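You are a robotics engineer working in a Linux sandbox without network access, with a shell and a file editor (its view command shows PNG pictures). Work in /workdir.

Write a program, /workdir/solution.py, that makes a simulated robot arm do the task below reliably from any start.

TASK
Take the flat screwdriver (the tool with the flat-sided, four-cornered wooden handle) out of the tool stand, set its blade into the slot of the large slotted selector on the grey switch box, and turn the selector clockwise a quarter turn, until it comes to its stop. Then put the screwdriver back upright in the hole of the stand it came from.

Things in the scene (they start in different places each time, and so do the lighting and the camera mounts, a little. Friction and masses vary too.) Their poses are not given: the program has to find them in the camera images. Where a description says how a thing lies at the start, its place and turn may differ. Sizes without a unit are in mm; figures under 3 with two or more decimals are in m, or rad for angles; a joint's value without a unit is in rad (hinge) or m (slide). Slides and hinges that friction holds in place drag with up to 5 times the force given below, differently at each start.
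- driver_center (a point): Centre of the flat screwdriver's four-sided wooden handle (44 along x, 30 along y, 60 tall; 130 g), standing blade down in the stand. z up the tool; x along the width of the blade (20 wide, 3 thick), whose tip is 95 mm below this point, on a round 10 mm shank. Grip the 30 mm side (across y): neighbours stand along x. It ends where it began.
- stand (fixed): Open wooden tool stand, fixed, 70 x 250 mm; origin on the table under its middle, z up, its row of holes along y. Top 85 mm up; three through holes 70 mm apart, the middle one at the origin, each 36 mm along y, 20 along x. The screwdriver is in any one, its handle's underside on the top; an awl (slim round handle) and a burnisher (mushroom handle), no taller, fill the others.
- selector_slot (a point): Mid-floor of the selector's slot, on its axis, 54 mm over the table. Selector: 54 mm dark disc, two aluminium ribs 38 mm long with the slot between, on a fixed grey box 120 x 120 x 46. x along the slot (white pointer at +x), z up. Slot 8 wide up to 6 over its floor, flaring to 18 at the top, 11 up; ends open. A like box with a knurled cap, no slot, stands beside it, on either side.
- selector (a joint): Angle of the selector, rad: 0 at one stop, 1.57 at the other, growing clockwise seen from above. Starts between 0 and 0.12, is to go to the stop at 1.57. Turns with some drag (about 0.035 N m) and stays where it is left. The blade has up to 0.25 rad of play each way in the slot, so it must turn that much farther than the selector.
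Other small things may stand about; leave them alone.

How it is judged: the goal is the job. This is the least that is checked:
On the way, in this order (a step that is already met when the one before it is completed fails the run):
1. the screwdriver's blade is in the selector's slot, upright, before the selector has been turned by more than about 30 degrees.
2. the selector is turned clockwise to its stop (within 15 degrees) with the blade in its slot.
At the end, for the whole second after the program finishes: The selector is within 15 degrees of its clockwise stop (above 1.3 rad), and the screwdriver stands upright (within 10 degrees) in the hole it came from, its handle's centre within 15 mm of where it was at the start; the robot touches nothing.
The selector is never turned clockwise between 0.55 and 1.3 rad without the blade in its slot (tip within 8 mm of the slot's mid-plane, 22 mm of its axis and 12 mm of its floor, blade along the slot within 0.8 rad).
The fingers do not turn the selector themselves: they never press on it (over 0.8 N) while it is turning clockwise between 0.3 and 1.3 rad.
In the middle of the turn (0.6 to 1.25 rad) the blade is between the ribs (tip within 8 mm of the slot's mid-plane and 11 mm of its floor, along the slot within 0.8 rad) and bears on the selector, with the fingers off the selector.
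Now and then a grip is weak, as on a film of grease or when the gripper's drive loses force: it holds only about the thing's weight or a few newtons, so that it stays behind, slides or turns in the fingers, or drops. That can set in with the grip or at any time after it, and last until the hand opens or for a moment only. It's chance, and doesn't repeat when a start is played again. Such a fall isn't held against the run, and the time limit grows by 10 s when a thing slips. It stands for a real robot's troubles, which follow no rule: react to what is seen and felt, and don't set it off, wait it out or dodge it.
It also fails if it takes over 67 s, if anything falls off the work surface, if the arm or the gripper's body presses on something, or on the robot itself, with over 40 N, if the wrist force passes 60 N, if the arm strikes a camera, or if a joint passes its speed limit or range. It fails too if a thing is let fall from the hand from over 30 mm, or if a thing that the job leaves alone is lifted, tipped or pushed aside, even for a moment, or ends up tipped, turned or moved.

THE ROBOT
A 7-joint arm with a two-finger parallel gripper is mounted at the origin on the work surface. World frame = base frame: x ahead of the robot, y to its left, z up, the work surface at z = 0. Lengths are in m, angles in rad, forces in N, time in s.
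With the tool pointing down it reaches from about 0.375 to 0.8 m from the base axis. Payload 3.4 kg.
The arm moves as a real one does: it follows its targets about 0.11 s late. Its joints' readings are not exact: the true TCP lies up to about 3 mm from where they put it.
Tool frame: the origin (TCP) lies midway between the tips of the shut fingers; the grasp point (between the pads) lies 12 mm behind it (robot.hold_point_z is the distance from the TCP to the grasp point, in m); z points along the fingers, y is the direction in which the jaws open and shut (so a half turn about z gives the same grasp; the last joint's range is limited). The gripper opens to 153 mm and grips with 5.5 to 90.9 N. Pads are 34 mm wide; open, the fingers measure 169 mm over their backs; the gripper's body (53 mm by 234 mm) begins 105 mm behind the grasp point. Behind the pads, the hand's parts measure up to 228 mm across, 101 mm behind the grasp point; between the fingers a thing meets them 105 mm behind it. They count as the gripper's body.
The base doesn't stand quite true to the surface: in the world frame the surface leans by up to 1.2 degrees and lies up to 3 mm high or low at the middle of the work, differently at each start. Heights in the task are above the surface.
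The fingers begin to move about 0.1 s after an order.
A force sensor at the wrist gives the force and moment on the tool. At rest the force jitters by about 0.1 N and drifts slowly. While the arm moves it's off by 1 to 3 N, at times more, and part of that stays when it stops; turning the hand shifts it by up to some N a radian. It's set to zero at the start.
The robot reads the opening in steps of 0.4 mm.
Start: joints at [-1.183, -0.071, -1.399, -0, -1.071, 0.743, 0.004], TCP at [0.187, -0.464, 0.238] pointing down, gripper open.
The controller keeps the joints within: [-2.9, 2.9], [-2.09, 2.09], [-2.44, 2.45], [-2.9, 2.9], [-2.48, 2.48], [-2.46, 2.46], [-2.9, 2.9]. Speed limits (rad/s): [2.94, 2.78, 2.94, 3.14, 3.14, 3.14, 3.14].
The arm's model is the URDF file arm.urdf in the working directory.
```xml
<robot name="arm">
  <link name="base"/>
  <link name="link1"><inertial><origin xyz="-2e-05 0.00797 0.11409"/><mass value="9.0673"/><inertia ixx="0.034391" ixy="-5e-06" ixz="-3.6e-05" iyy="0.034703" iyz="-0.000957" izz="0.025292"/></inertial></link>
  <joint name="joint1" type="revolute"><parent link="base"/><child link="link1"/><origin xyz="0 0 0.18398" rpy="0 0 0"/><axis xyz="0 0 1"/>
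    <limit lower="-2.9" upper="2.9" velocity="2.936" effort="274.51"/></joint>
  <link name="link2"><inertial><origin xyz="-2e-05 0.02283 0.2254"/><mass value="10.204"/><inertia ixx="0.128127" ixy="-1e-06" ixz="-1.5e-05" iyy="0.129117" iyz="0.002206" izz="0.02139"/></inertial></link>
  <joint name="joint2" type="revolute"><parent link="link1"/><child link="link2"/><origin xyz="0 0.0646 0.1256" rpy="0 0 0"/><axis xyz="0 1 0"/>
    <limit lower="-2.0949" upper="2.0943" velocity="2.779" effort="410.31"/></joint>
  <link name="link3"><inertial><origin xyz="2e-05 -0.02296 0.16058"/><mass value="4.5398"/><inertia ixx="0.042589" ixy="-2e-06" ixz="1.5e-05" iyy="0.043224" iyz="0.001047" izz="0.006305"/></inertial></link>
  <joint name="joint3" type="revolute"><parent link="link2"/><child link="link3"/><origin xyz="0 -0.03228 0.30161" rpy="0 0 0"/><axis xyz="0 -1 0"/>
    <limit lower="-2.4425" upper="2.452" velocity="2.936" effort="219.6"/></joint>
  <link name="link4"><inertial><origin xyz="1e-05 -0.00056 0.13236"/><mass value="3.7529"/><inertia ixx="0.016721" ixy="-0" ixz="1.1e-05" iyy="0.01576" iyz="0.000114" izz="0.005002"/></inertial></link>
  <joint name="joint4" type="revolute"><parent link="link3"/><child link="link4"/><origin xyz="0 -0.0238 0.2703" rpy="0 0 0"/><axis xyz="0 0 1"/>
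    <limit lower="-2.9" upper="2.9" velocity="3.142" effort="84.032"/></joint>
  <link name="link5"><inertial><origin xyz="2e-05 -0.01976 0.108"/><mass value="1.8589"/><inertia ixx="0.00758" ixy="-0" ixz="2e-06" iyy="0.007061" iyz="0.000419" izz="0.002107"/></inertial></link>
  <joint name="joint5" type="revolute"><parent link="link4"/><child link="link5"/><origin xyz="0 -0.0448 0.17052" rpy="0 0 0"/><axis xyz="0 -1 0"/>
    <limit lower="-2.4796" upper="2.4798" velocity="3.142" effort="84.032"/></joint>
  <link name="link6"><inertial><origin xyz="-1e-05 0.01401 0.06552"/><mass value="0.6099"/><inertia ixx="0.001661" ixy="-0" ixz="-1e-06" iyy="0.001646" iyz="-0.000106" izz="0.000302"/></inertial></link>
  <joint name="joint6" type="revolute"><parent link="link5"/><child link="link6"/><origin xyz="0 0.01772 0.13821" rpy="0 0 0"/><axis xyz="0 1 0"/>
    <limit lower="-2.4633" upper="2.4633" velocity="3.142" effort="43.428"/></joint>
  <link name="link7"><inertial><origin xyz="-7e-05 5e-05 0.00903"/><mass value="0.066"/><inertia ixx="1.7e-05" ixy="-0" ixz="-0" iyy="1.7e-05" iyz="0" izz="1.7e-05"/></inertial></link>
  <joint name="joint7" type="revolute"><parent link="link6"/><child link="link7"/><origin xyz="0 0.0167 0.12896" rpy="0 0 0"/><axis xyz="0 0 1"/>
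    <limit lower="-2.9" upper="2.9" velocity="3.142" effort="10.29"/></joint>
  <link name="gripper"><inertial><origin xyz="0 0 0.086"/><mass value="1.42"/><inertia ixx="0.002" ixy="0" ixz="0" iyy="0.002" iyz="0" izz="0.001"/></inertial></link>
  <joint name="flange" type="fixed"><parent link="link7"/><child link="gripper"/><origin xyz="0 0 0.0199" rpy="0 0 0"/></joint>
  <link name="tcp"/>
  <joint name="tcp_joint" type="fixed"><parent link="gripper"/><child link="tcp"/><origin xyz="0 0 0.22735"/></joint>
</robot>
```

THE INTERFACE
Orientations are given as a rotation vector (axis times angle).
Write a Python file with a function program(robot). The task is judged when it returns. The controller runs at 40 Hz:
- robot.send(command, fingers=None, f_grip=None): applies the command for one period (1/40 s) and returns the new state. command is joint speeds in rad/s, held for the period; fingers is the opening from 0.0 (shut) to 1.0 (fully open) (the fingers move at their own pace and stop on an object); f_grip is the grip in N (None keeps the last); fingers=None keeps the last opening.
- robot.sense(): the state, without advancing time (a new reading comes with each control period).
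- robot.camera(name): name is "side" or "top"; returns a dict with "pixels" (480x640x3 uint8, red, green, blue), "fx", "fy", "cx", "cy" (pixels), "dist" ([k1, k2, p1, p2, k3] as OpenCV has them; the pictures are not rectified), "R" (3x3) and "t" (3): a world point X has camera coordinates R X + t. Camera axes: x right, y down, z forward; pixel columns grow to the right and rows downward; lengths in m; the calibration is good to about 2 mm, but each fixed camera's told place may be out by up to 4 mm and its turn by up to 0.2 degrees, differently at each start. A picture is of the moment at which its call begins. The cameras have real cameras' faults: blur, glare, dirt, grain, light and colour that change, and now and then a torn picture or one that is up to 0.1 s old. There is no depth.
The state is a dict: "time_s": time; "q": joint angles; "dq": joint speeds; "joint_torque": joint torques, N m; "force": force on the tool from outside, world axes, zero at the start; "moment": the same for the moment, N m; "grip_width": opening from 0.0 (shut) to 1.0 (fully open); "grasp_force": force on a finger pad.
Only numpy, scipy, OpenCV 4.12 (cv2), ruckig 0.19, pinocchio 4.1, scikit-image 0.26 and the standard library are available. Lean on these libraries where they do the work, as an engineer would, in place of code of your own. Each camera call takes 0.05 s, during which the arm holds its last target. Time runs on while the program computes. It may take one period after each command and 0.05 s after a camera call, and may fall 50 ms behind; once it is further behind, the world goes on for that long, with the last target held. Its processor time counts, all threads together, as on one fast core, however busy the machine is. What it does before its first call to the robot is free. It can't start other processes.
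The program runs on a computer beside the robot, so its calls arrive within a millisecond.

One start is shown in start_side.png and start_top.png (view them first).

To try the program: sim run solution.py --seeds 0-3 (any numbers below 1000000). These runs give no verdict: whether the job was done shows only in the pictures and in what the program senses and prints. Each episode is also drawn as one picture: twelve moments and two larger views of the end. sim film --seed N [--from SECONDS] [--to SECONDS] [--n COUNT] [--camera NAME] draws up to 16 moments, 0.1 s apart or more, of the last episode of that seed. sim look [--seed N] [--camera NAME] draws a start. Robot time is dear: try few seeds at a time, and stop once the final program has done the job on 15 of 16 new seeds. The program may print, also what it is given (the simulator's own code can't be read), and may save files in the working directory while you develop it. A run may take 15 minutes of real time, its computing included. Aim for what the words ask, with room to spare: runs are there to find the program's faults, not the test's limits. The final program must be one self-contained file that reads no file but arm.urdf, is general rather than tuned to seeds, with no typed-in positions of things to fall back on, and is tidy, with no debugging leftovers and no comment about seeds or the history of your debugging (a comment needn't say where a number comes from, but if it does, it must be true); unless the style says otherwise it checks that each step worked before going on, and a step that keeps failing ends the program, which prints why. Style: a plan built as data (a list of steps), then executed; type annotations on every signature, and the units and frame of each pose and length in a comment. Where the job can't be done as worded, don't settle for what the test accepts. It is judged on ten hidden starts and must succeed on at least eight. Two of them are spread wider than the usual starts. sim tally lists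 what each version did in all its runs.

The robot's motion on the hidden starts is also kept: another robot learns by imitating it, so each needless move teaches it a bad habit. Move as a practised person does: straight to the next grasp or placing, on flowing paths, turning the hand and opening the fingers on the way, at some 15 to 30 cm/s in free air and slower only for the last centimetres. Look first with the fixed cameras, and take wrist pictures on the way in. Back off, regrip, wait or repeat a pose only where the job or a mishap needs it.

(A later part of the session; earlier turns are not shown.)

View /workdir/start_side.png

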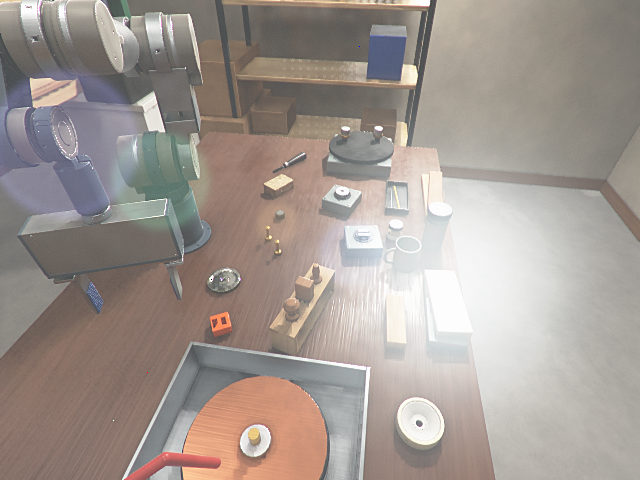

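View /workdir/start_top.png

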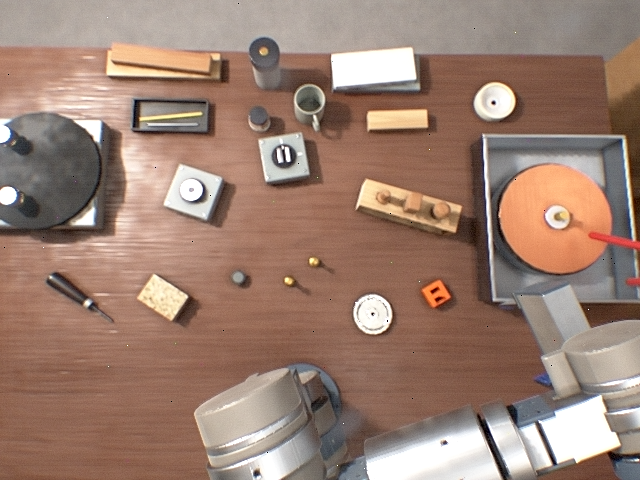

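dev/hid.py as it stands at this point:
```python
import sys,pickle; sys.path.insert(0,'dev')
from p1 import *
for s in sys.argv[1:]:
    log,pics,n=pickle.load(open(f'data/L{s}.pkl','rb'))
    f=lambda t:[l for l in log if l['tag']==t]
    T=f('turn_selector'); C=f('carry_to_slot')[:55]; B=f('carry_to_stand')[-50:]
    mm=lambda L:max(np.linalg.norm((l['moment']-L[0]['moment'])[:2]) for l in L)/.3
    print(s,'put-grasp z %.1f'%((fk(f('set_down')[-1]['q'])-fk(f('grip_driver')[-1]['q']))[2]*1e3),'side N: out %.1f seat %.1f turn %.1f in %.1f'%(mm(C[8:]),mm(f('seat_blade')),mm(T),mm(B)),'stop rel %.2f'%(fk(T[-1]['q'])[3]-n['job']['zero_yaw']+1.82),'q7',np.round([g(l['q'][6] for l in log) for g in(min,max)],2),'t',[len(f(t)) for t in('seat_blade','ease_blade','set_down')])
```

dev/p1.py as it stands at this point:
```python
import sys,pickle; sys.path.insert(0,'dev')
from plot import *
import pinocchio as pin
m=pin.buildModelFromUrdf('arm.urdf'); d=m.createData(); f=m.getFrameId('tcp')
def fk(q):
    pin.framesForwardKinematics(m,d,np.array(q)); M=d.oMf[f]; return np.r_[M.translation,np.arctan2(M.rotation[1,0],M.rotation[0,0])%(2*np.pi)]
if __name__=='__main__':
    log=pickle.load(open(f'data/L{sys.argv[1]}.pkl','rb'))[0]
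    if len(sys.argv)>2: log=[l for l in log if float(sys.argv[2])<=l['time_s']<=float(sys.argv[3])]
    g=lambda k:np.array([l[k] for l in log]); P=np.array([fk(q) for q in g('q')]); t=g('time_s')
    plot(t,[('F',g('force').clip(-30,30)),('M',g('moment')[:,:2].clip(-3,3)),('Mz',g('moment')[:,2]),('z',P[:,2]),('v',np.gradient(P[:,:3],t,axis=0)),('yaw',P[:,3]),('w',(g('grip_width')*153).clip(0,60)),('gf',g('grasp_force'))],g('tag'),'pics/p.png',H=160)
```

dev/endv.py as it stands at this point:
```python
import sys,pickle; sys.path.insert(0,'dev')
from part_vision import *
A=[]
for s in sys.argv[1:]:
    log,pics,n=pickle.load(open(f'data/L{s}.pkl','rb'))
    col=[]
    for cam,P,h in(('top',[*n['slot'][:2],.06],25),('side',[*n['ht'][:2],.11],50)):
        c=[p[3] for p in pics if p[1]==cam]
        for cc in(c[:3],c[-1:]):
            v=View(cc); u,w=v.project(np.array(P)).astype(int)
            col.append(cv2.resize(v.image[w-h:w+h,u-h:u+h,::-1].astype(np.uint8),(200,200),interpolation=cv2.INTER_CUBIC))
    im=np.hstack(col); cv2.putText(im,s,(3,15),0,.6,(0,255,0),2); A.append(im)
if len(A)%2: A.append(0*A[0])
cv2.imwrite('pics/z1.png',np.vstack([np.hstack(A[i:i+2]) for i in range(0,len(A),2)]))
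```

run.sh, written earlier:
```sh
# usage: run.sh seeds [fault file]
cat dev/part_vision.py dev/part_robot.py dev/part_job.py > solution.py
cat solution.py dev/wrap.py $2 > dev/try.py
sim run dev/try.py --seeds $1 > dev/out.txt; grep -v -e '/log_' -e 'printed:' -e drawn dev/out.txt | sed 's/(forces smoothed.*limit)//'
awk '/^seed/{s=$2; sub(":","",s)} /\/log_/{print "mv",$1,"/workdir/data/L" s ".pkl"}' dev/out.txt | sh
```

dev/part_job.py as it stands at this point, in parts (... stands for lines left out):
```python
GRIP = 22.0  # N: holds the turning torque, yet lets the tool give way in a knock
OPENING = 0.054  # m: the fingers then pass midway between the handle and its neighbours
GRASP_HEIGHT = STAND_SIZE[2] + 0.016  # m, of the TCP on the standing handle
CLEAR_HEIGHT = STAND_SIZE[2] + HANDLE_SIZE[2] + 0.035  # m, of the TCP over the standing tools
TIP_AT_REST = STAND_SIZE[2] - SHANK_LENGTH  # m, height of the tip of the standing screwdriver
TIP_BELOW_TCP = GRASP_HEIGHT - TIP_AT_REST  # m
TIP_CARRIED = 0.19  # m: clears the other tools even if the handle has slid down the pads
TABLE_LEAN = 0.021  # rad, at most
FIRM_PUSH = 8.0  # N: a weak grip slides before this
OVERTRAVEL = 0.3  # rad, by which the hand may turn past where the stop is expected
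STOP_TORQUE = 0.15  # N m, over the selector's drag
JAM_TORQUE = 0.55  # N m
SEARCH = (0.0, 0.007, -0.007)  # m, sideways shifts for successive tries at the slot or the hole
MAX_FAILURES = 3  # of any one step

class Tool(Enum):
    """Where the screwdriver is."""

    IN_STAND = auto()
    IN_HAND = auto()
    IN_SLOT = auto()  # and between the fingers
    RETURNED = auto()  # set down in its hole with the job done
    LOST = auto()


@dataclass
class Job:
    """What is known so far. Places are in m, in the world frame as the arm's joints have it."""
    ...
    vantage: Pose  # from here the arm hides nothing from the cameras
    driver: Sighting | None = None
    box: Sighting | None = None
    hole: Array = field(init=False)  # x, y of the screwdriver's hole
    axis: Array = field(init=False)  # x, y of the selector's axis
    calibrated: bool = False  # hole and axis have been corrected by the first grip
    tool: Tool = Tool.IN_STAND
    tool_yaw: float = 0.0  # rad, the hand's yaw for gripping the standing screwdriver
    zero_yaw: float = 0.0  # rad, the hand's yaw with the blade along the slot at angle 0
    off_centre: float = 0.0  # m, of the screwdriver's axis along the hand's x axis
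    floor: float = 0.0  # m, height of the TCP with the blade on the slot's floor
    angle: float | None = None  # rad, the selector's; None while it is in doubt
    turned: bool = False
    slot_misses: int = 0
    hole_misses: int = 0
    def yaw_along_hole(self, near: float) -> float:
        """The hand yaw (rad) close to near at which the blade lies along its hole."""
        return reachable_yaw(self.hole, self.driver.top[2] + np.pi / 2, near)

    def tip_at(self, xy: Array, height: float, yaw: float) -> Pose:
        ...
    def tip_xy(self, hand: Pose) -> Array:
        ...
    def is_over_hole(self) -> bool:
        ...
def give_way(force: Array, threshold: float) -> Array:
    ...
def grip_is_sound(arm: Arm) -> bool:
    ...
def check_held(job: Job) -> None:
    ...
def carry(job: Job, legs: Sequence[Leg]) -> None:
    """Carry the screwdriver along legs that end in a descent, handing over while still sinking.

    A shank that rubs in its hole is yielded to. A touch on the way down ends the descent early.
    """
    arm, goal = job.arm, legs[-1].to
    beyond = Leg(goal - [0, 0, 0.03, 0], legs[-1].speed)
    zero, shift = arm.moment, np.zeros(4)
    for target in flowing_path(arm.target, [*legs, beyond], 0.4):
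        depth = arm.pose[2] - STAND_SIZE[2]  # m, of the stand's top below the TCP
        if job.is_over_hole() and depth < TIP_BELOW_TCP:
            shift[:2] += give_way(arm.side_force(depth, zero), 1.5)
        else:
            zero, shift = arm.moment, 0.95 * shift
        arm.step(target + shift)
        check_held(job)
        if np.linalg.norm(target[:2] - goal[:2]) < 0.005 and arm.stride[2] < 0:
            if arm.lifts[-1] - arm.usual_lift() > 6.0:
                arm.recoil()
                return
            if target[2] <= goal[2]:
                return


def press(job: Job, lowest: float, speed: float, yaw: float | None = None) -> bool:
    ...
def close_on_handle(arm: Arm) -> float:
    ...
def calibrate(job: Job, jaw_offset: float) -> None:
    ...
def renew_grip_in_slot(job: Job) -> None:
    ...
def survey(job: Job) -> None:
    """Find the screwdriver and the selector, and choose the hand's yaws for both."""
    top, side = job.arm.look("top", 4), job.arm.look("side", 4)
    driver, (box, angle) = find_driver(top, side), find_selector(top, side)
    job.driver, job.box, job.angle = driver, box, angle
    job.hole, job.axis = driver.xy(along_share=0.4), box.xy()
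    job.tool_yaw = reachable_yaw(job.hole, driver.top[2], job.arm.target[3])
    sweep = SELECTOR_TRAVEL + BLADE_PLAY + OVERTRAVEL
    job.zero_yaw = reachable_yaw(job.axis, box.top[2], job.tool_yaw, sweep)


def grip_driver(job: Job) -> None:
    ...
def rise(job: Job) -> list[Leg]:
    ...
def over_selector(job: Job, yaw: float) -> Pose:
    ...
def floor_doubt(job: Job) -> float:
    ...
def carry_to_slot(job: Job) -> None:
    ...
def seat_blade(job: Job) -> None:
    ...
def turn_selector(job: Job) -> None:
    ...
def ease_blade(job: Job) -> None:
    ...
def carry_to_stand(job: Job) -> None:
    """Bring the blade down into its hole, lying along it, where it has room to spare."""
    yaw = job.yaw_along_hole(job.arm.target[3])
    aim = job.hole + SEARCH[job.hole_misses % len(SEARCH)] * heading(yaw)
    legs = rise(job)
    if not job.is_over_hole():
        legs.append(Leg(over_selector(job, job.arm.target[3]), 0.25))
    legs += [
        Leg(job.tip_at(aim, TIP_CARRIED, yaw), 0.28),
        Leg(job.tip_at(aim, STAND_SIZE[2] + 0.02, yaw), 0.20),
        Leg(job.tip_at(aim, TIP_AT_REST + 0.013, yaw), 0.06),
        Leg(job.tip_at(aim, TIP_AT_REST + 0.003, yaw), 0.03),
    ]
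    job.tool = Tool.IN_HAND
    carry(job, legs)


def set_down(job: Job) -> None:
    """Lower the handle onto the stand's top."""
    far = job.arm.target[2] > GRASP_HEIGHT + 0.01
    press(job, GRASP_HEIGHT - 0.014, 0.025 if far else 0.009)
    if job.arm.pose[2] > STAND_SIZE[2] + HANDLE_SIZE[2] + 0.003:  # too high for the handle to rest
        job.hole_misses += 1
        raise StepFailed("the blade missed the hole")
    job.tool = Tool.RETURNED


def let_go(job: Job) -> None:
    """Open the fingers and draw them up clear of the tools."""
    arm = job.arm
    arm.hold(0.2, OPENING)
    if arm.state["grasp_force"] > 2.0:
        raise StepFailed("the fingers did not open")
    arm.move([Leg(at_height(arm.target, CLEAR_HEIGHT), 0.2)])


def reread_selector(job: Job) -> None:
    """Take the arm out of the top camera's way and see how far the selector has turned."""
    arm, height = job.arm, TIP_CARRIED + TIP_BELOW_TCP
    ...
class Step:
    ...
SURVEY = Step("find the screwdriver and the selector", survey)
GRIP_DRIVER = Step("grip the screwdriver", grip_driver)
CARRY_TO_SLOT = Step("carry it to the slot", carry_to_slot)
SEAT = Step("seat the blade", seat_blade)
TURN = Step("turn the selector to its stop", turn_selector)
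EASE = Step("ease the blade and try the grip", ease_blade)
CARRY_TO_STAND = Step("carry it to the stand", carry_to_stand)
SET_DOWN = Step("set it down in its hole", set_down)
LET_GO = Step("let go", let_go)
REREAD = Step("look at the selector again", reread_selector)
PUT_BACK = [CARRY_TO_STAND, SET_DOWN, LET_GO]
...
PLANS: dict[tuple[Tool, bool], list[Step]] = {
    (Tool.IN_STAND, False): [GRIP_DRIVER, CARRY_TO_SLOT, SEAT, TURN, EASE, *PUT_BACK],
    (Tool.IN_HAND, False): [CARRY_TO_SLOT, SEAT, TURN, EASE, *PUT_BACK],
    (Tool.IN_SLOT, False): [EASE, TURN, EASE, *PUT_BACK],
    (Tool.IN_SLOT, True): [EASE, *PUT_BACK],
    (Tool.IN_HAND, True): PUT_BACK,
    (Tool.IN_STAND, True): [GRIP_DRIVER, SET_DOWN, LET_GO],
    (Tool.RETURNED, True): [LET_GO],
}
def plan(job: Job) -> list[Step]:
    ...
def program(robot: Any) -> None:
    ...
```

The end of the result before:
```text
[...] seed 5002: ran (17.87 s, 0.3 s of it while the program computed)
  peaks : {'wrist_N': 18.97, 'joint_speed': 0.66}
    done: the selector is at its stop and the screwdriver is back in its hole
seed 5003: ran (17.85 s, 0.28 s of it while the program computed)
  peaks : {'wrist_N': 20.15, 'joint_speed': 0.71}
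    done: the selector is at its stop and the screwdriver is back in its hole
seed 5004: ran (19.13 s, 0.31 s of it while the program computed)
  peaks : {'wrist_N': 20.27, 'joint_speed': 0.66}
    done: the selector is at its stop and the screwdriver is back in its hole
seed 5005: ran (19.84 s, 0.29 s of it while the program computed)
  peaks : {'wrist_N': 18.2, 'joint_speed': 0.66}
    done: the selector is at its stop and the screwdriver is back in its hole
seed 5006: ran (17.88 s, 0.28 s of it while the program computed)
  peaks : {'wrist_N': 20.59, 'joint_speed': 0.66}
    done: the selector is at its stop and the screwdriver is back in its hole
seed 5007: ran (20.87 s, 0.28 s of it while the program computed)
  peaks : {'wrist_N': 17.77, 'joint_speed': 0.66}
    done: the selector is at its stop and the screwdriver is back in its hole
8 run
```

```bash
cd /workdir; sim run solution.py --seeds 5008-5015 | grep -v -e drawn -e printed: | sed 's/(forces smoothed.*limit)//'
python - <<'E'
import cv2,glob,numpy as np,os
for k,r in enumerate((range(5000,5008),range(5008,5016))):
    A=[]
    for s in r:
        im=cv2.imread(max(glob.glob(f'pics/film_*_{s}.png'),key=os.path.getmtime))
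        a=cv2.resize(im[800:940,130:340],(480,320),interpolation=cv2.INTER_CUBIC); b=cv2.resize(im[850:1020,820:990],(320,320),interpolation=cv2.INTER_CUBIC)
        x=np.hstack([a,b]); cv2.putText(x,str(s),(3,18),0,.6,(0,255,0),2); A.append(x)
    cv2.imwrite(f'pics/e{k}.png',np.vstack([np.hstack(A[i:i+2]) for i in range(0,8,2)]))
E
sim tally solution.py
```

View /workdir/pics/e0.png

View /workdir/pics/e1.png

```text
seed 5008: ran (18.06 s, 0.31 s of it while the program computed)
  peaks : {'wrist_N': 25.07, 'joint_speed': 0.71}
    done: the selector is at its stop and the screwdriver is back in its hole
seed 5009: ran (20.09 s, 0.29 s of it while the program computed)
  peaks : {'wrist_N': 22.25, 'joint_speed': 0.66}
    done: the selector is at its stop and the screwdriver is back in its hole
seed 5010: ran (20.7 s, 0.3 s of it while the program computed)
  peaks : {'wrist_N': 19.45, 'joint_speed': 0.66}
    done: the selector is at its stop and the screwdriver is back in its hole
seed 5011: ran (17.32 s, 0.3 s of it while the program computed)
  peaks : {'wrist_N': 21.5, 'joint_speed': 0.66}
    done: the selector is at its stop and the screwdriver is back in its hole
seed 5012: ran (19.12 s, 0.3 s of it while the program computed)
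  peaks : {'wrist_N': 17.23, 'joint_speed': 0.66}
    done: the selector is at its stop and the screwdriver is back in its hole
seed 5013: ran (18.35 s, 0.3 s of it while the program computed)
  peaks : {'wrist_N': 16.47, 'joint_speed': 0.66}
    done: the selector is at its stop and the screwdriver is back in its hole
seed 5014: ran (17.44 s, 0.29 s of it while the program computed)
  peaks : {'wrist_N': 23.11, 'joint_speed': 0.71}
    done: the selector is at its stop and the screwdriver is back in its hole
seed 5015: ran (20.19 s, 0.29 s of it while the program computed)
  peaks : {'wrist_N': 15.59, 'joint_speed': 0.66}
    done: the selector is at its stop and the screwdriver is back in its hole
8 run
versions 1-7: 87 runs
version 8, dev/try.py: 1 runs, on seeds 28; peak wrist force 13 N, highest fall 0 mm, largest shift of a thing to be left alone 36 mm
version 9, dev/try.py: 1 runs, on seeds 30; peak wrist force 52 N, highest fall 15 mm, largest shift of a thing to be left alone 32 mm
version 10, dev/try.py: 1 runs, on seeds 25; peak wrist force 12 N, highest fall 3 mm, largest shift of a thing to be left alone 32 mm
version 11, dev/try.py: 1 runs, on seeds 19; peak wrist force 33 N, highest fall 0 mm, largest shift of a thing to be left alone 34 mm
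version 12, dev/try.py: 4 runs, on seeds 32-35; peak wrist force 3 N, highest fall 137 mm, largest shift of a thing to be left alone 672 mm
version 13, dev/try.py: 5 runs, on seeds 101-102,109,111,124; peak wrist force 24 N, highest fall 0 mm, largest shift of a thing to be left alone 36 mm
version 14, dev/try.py: 1 runs, on seeds 30; peak wrist force 41 N, highest fall 16 mm, largest shift of a thing to be left alone 33 mm
version 15, dev/try.py: 1 runs, on seeds 29; peak wrist force 30 N, highest fall 2 mm, largest shift of a thing to be left alone 33 mm
version 16, dev/try.py: 1 runs, on seeds 27; peak wrist force 11 N, highest fall 0 mm, largest shift of a thing to be left alone 34 mm
version 17, dev/try.py: 1 runs, on seeds 40; peak wrist force 16 N, highest fall 0 mm, largest shift of a thing to be left alone 32 mm
version 18, dev/try.py: 2 runs, on seeds 41-42; peak wrist force 19 N, highest fall 0 mm, largest shift of a thing to be left alone 32 mm
version 19, solution.py as it stands: 16 runs, on seeds 5000-5015; peak wrist force 25 N, highest fall 0 mm, largest shift of a thing to be left alone 34 mm
```

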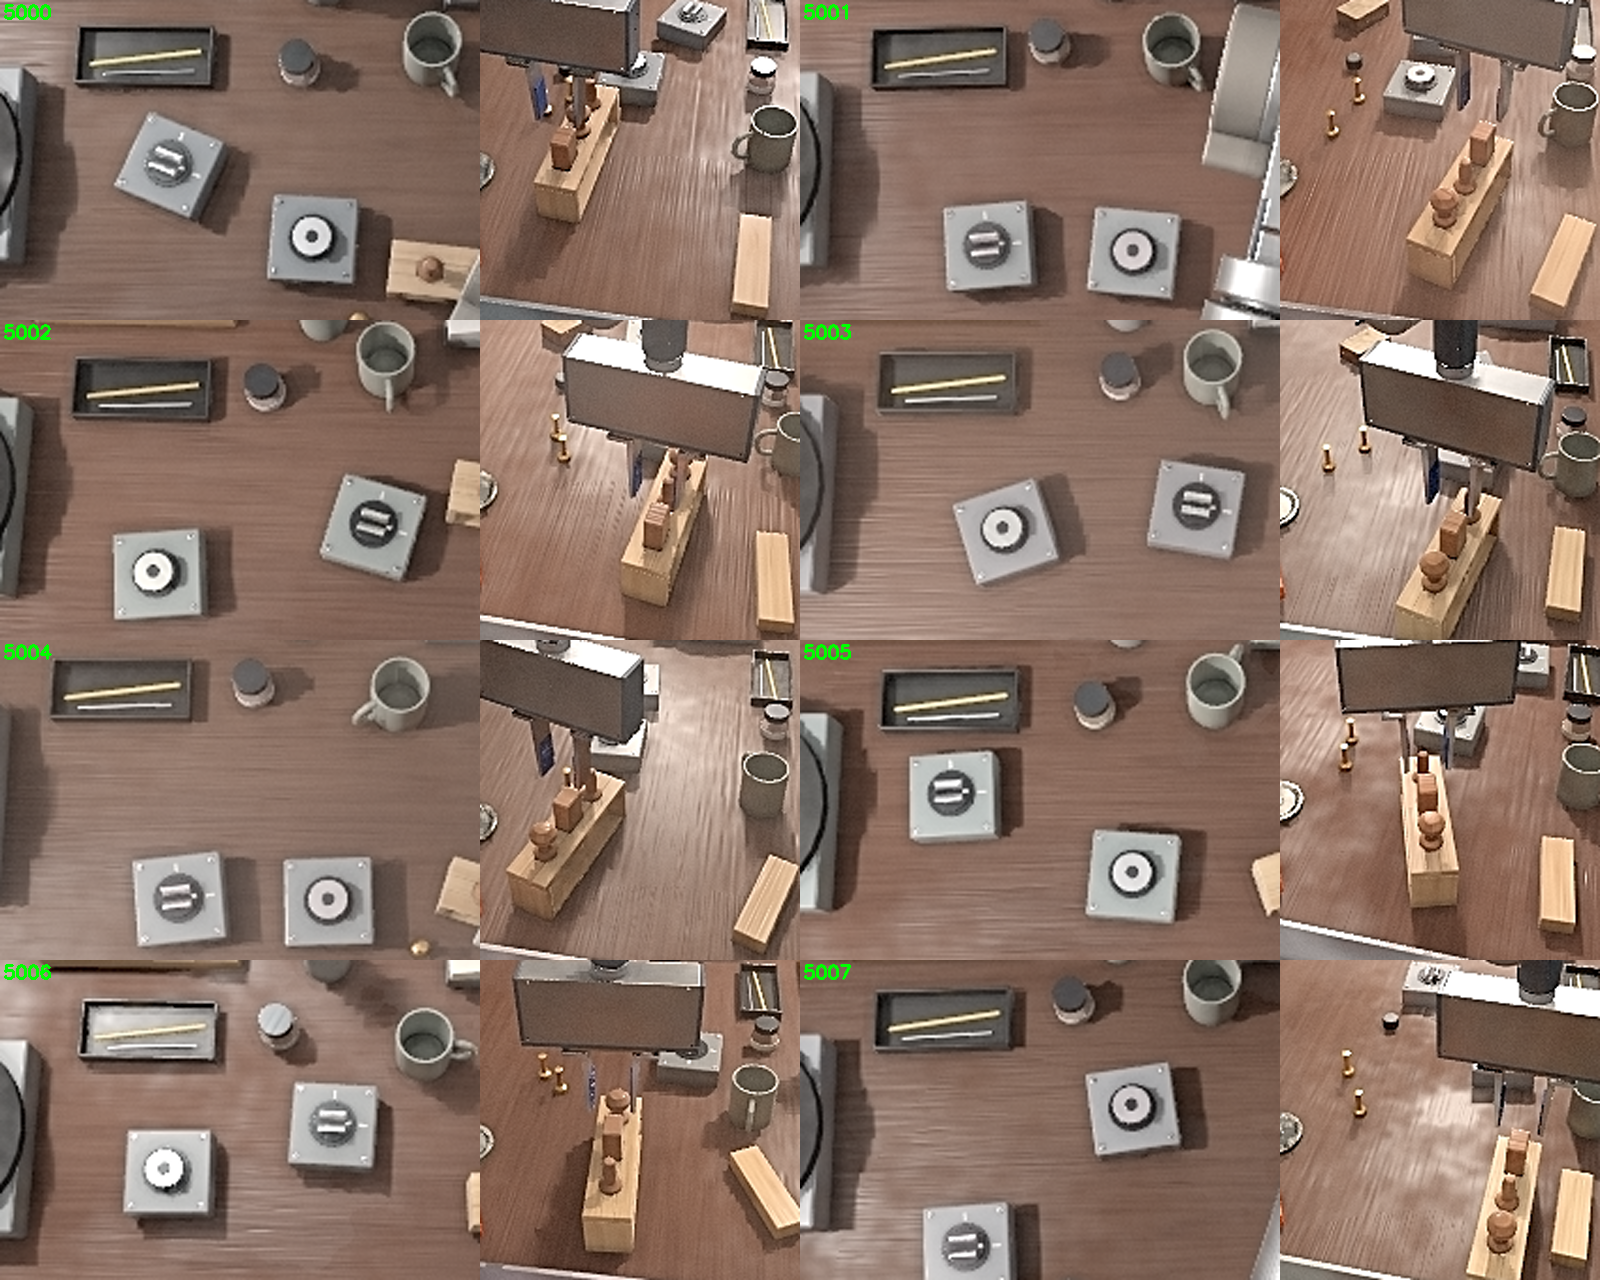

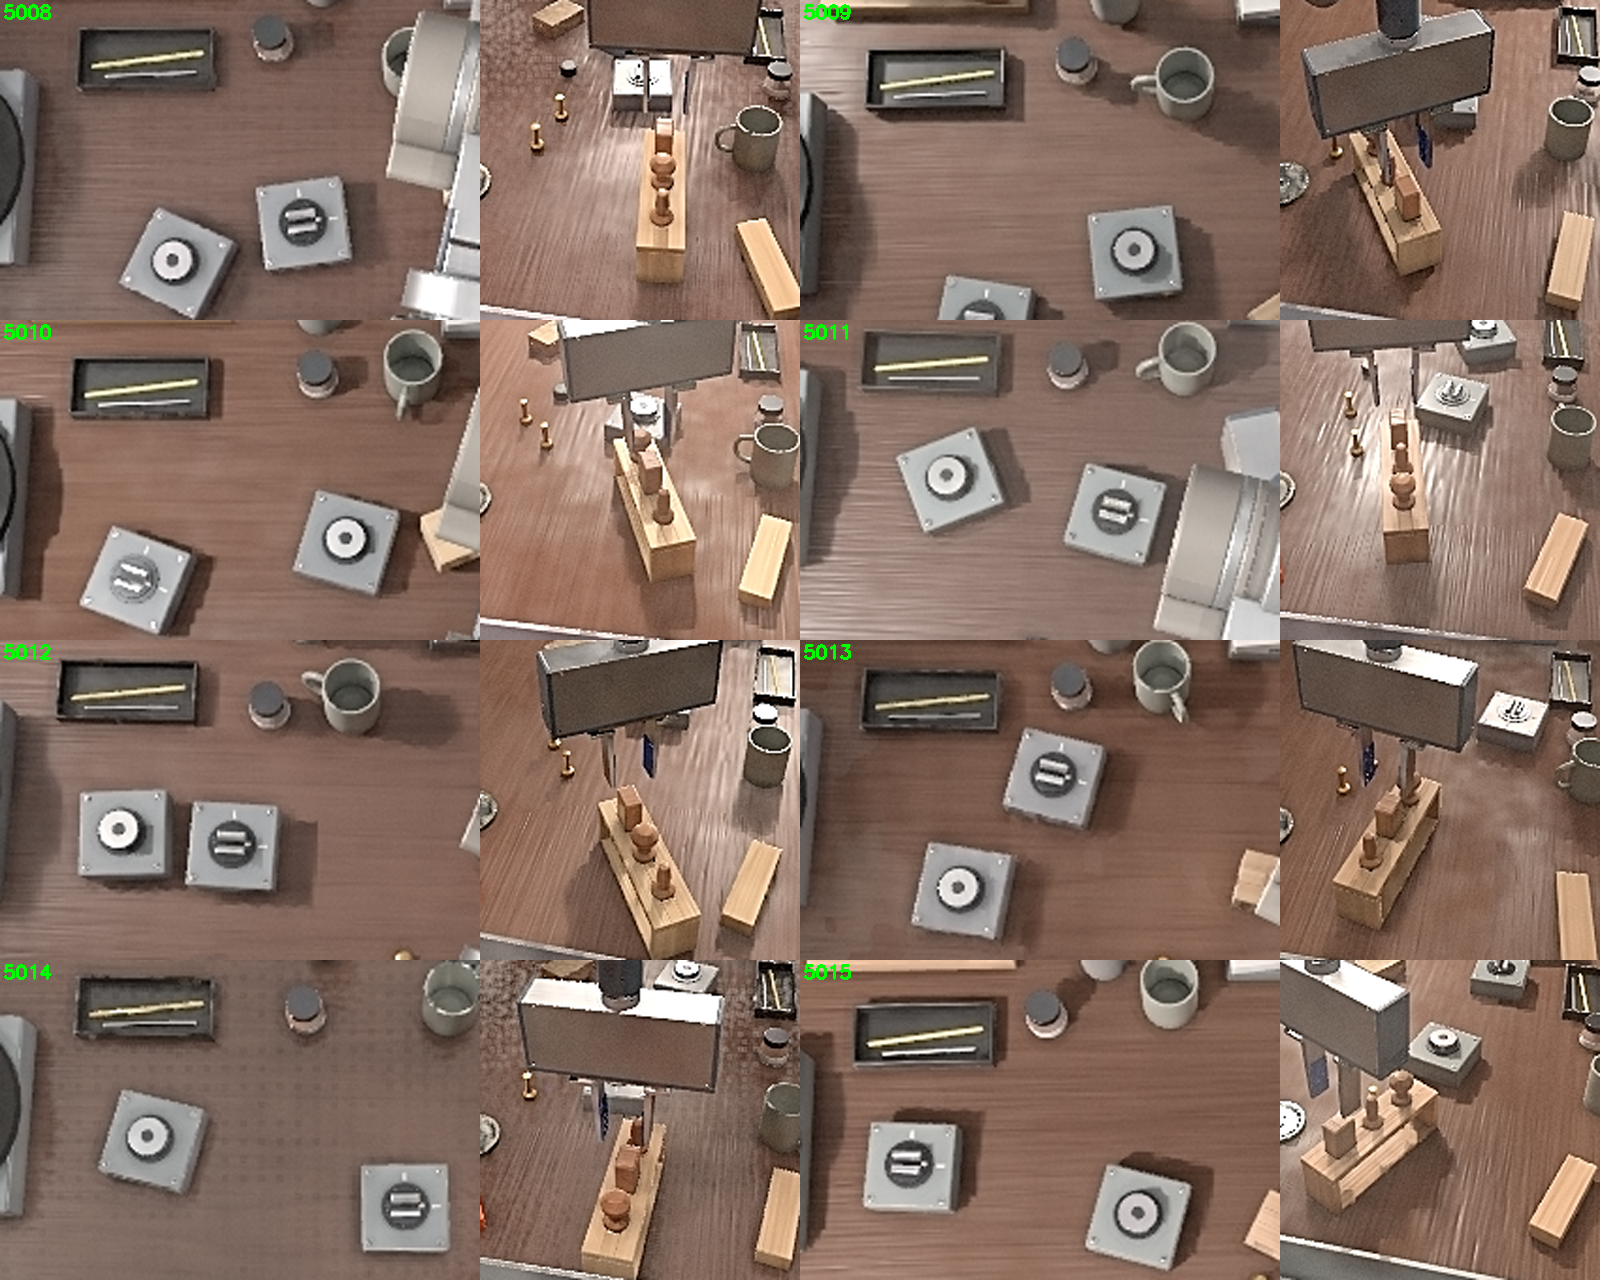

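```bash
cd /workdir; sim tally | head -20; sim tally dev/exp1.py | head
python - <<'E'
def sub(s,a,b):
    assert a in s,a
    return s.replace(a,b)
j=open('dev/part_job.py').read()
j=sub(j,"    tool_yaw: float = 0.0  # rad, the hand's yaw for gripping the standing screwdriver\n","    home_yaw: float = 0.0  # rad, the hand's yaw with the screwdriver turned as it began\n    tool_yaw: float = 0.0  # rad, the hand's yaw for gripping it as it now stands\n")
j=sub(j,'''        """The hand yaw (rad) close to near at which the blade lies along its hole."""
        return reachable_yaw(self.hole, self.driver.top[2] + np.pi / 2, near)''','''        """The hand yaw (rad), a quarter turn from home towards near (rad) if the wrist allows,
        at which the blade lies along its hole."""
        side = np.copysign(0.1, near - self.home_yaw)
        return reachable_yaw(self.hole, self.home_yaw + np.pi / 2, self.home_yaw + side)''')
j=sub(j,"    job.tool_yaw = reachable_yaw(job.hole,","    job.home_yaw = job.tool_yaw = reachable_yaw(job.hole,")
j=sub(j,"box.top[2], job.tool_yaw, sweep)","box.top[2], job.home_yaw, sweep)")
j=sub(j,"        if np.linalg.norm(target[:2] - goal[:2]) < 0.005 and arm.stride[2] < 0:","        if np.linalg.norm(job.tip_xy(target) - job.tip_xy(goal)) < 0.01 and arm.stride[2] < 0:")
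j=sub(j,'"""Bring the blade down into its hole, lying along it, where it has room to spare."""','"""Bring the blade down through its hole lying along it, then turn it back as it began."""')
j=sub(j,'''        Leg(job.tip_at(aim, TIP_AT_REST + 0.013, yaw), 0.06),
        Leg(job.tip_at(aim, TIP_AT_REST + 0.003, yaw), 0.03),
''','''        Leg(job.tip_at(aim, TIP_AT_REST + 0.034, yaw), 0.06),
        Leg(job.tip_at(job.hole, TIP_AT_REST + 0.010, job.home_yaw), 0.06, 2.1),
        Leg(job.tip_at(job.hole, TIP_AT_REST + 0.003, job.home_yaw), 0.03),
''')
a=j.index("def set_down("); b=j.index("def let_go(")
j=j[:a]+'''def set_down(job: Job) -> None:
    """Lower the handle onto the stand's top, and finish turning it back if it landed early."""
    arm = job.arm
    far = arm.target[2] > GRASP_HEIGHT + 0.01
    press(job, GRASP_HEIGHT - 0.014, 0.025 if far else 0.009)
    if arm.pose[2] > STAND_SIZE[2] + HANDLE_SIZE[2] + 0.003:  # too high for the handle to rest
        job.hole_misses += 1
        raise StepFailed("the blade missed the hole")
    if abs(arm.target[3] - job.home_yaw) > 0.02:
        home = job.tip_at(job.hole, arm.pose[2] - TIP_BELOW_TCP + 0.001, job.home_yaw)
        for target in flowing_path(at_height(arm.target, home[2]), [Leg(home, 0.05)], 0.4):
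            arm.step(target)
        arm.hold(0.1)
    job.tool = Tool.RETURNED


'''+j[b:]
j=sub(j,"  # set down in its hole with the job done","  # standing as it began, with the job done")
open('dev/part_job.py','w').write(j)
E
sh dev/run.sh 43,111,124; python dev/hid.py 43 111 124; python dev/p1.py 124; sh dev/run.sh 30 dev/f2.py; sh dev/run.sh 27 dev/f1.py; sim tally | tail -3; python dev/endv.py 43 111 124 30 27
```

View /workdir/pics/p.png

View /workdir/pics/z1.png

```text
versions 1-7: 87 runs
version 8, dev/try.py: 1 runs, on seeds 28; peak wrist force 13 N, highest fall 0 mm, largest shift of a thing to be left alone 36 mm
version 9, dev/try.py: 1 runs, on seeds 30; peak wrist force 52 N, highest fall 15 mm, largest shift of a thing to be left alone 32 mm
version 10, dev/try.py: 1 runs, on seeds 25; peak wrist force 12 N, highest fall 3 mm, largest shift of a thing to be left alone 32 mm
version 11, dev/try.py: 1 runs, on seeds 19; peak wrist force 33 N, highest fall 0 mm, largest shift of a thing to be left alone 34 mm
version 12, dev/try.py: 4 runs, on seeds 32-35; peak wrist force 3 N, highest fall 137 mm, largest shift of a thing to be left alone 672 mm
version 13, dev/try.py: 5 runs, on seeds 101-102,109,111,124; peak wrist force 24 N, highest fall 0 mm, largest shift of a thing to be left alone 36 mm
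version 14, dev/try.py: 1 runs, on seeds 30; peak wrist force 41 N, highest fall 16 mm, largest shift of a thing to be left alone 33 mm
version 15, dev/try.py: 1 runs, on seeds 29; peak wrist force 30 N, highest fall 2 mm, largest shift of a thing to be left alone 33 mm
version 16, dev/try.py: 1 runs, on seeds 27; peak wrist force 11 N, highest fall 0 mm, largest shift of a thing to be left alone 34 mm
version 17, dev/try.py: 1 runs, on seeds 40; peak wrist force 16 N, highest fall 0 mm, largest shift of a thing to be left alone 32 mm
version 18, dev/try.py: 2 runs, on seeds 41-42; peak wrist force 19 N, highest fall 0 mm, largest shift of a thing to be left alone 32 mm
version 19, solution.py as it stands: 16 runs, on seeds 5000-5015; peak wrist force 25 N, highest fall 0 mm, largest shift of a thing to be left alone 34 mm
versions 1-7: 87 runs
version 8, dev/try.py: 1 runs, on seeds 28; peak wrist force 13 N, highest fall 0 mm, largest shift of a thing to be left alone 36 mm
version 9, dev/try.py: 1 runs, on seeds 30; peak wrist force 52 N, highest fall 15 mm, largest shift of a thing to be left alone 32 mm
version 10, dev/try.py: 1 runs, on seeds 25; peak wrist force 12 N, highest fall 3 mm, largest shift of a thing to be left alone 32 mm
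version 11, dev/try.py: 1 runs, on seeds 19; peak wrist force 33 N, highest fall 0 mm, largest shift of a thing to be left alone 34 mm
version 12, dev/try.py: 4 runs, on seeds 32-35; peak wrist force 3 N, highest fall 137 mm, largest shift of a thing to be left alone 672 mm
version 13, dev/try.py: 5 runs, on seeds 101-102,109,111,124; peak wrist force 24 N, highest fall 0 mm, largest shift of a thing to be left alone 36 mm
version 14, dev/try.py: 1 runs, on seeds 30; peak wrist force 41 N, highest fall 16 mm, largest shift of a thing to be left alone 33 mm
version 15, dev/try.py: 1 runs, on seeds 29; peak wrist force 30 N, highest fall 2 mm, largest shift of a thing to be left alone 33 mm
version 16, dev/try.py: 1 runs, on seeds 27; peak wrist force 11 N, highest fall 0 mm, largest shift of a thing to be left alone 34 mm
seed 43: ran (19.79 s, 0.24 s of it while the program computed)
  peaks : {'wrist_N': 17.39, 'joint_speed': 0.66}
    done: the selector is at its stop and the screwdriver is back in its hole
    corr [-0.134  0.332] offc 0.9 floor 52.2 gf [20]
seed 111: ran (18.9 s, 0.25 s of it while the program computed)
  peaks : {'wrist_N': 22.43, 'joint_speed': 0.66}
    done: the selector is at its stop and the screwdriver is back in its hole
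    corr [1.717 1.78 ] offc 1.1 floor 51.7 gf [20]
seed 124: ran (20.55 s, 0.25 s of it while the program computed)
  peaks : {'wrist_N': 17.69, 'joint_speed': 0.66}
    done: the selector is at its stop and the screwdriver is back in its hole
    corr [-2.464  2.525] offc -0.4 floor 61.5 gf [20]
3 run
43 put-grasp z -0.0 side N: out 0.2 seat 3.6 turn 4.8 in 0.2 stop rel -0.11 q7 [-1.54  1.86] t [42, 19, 20]
111 put-grasp z -0.1 side N: out 0.2 seat 5.7 turn 7.1 in 0.1 stop rel -0.11 q7 [-1.25  2.08] t [45, 18, 17]
124 put-grasp z -0.0 side N: out 0.5 seat 2.9 turn 6.8 in 0.2 stop rel -0.06 q7 [0.   2.44] t [31, 10, 19]
seed 30: ran (18.84 s, 0.29 s of it while the program computed)
  peaks : {'wrist_N': 32.66, 'joint_speed': 0.66}
    the grip is weak or has shifted: gripping again
    done: the selector is at its stop and the screwdriver is back in its hole
    corr [1.732 1.045] offc -1.5 floor 53.8 gf [ 0 20 25]
1 run
seed 27: ran (24.82 s, 0.29 s of it while the program computed)
  peaks : {'wrist_N': 15.26, 'joint_speed': 0.66}
    5.9 s: could not carry it to the slot: the screwdriver slipped out of the fingers
    done: the selector is at its stop and the screwdriver is back in its hole
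    corr [-1.805  2.458] offc 1.7 floor 62.3 gf [ 0 20]
1 run
version 21, dev/try.py: 1 runs, on seeds 30; peak wrist force 33 N, highest fall 21 mm, largest shift of a thing to be left alone 2 mm
version 22, dev/try.py: 1 runs, on seeds 27; peak wrist force 15 N, highest fall 0 mm, largest shift of a thing to be left alone 3 mm
The program as it stands hasn't run.
```

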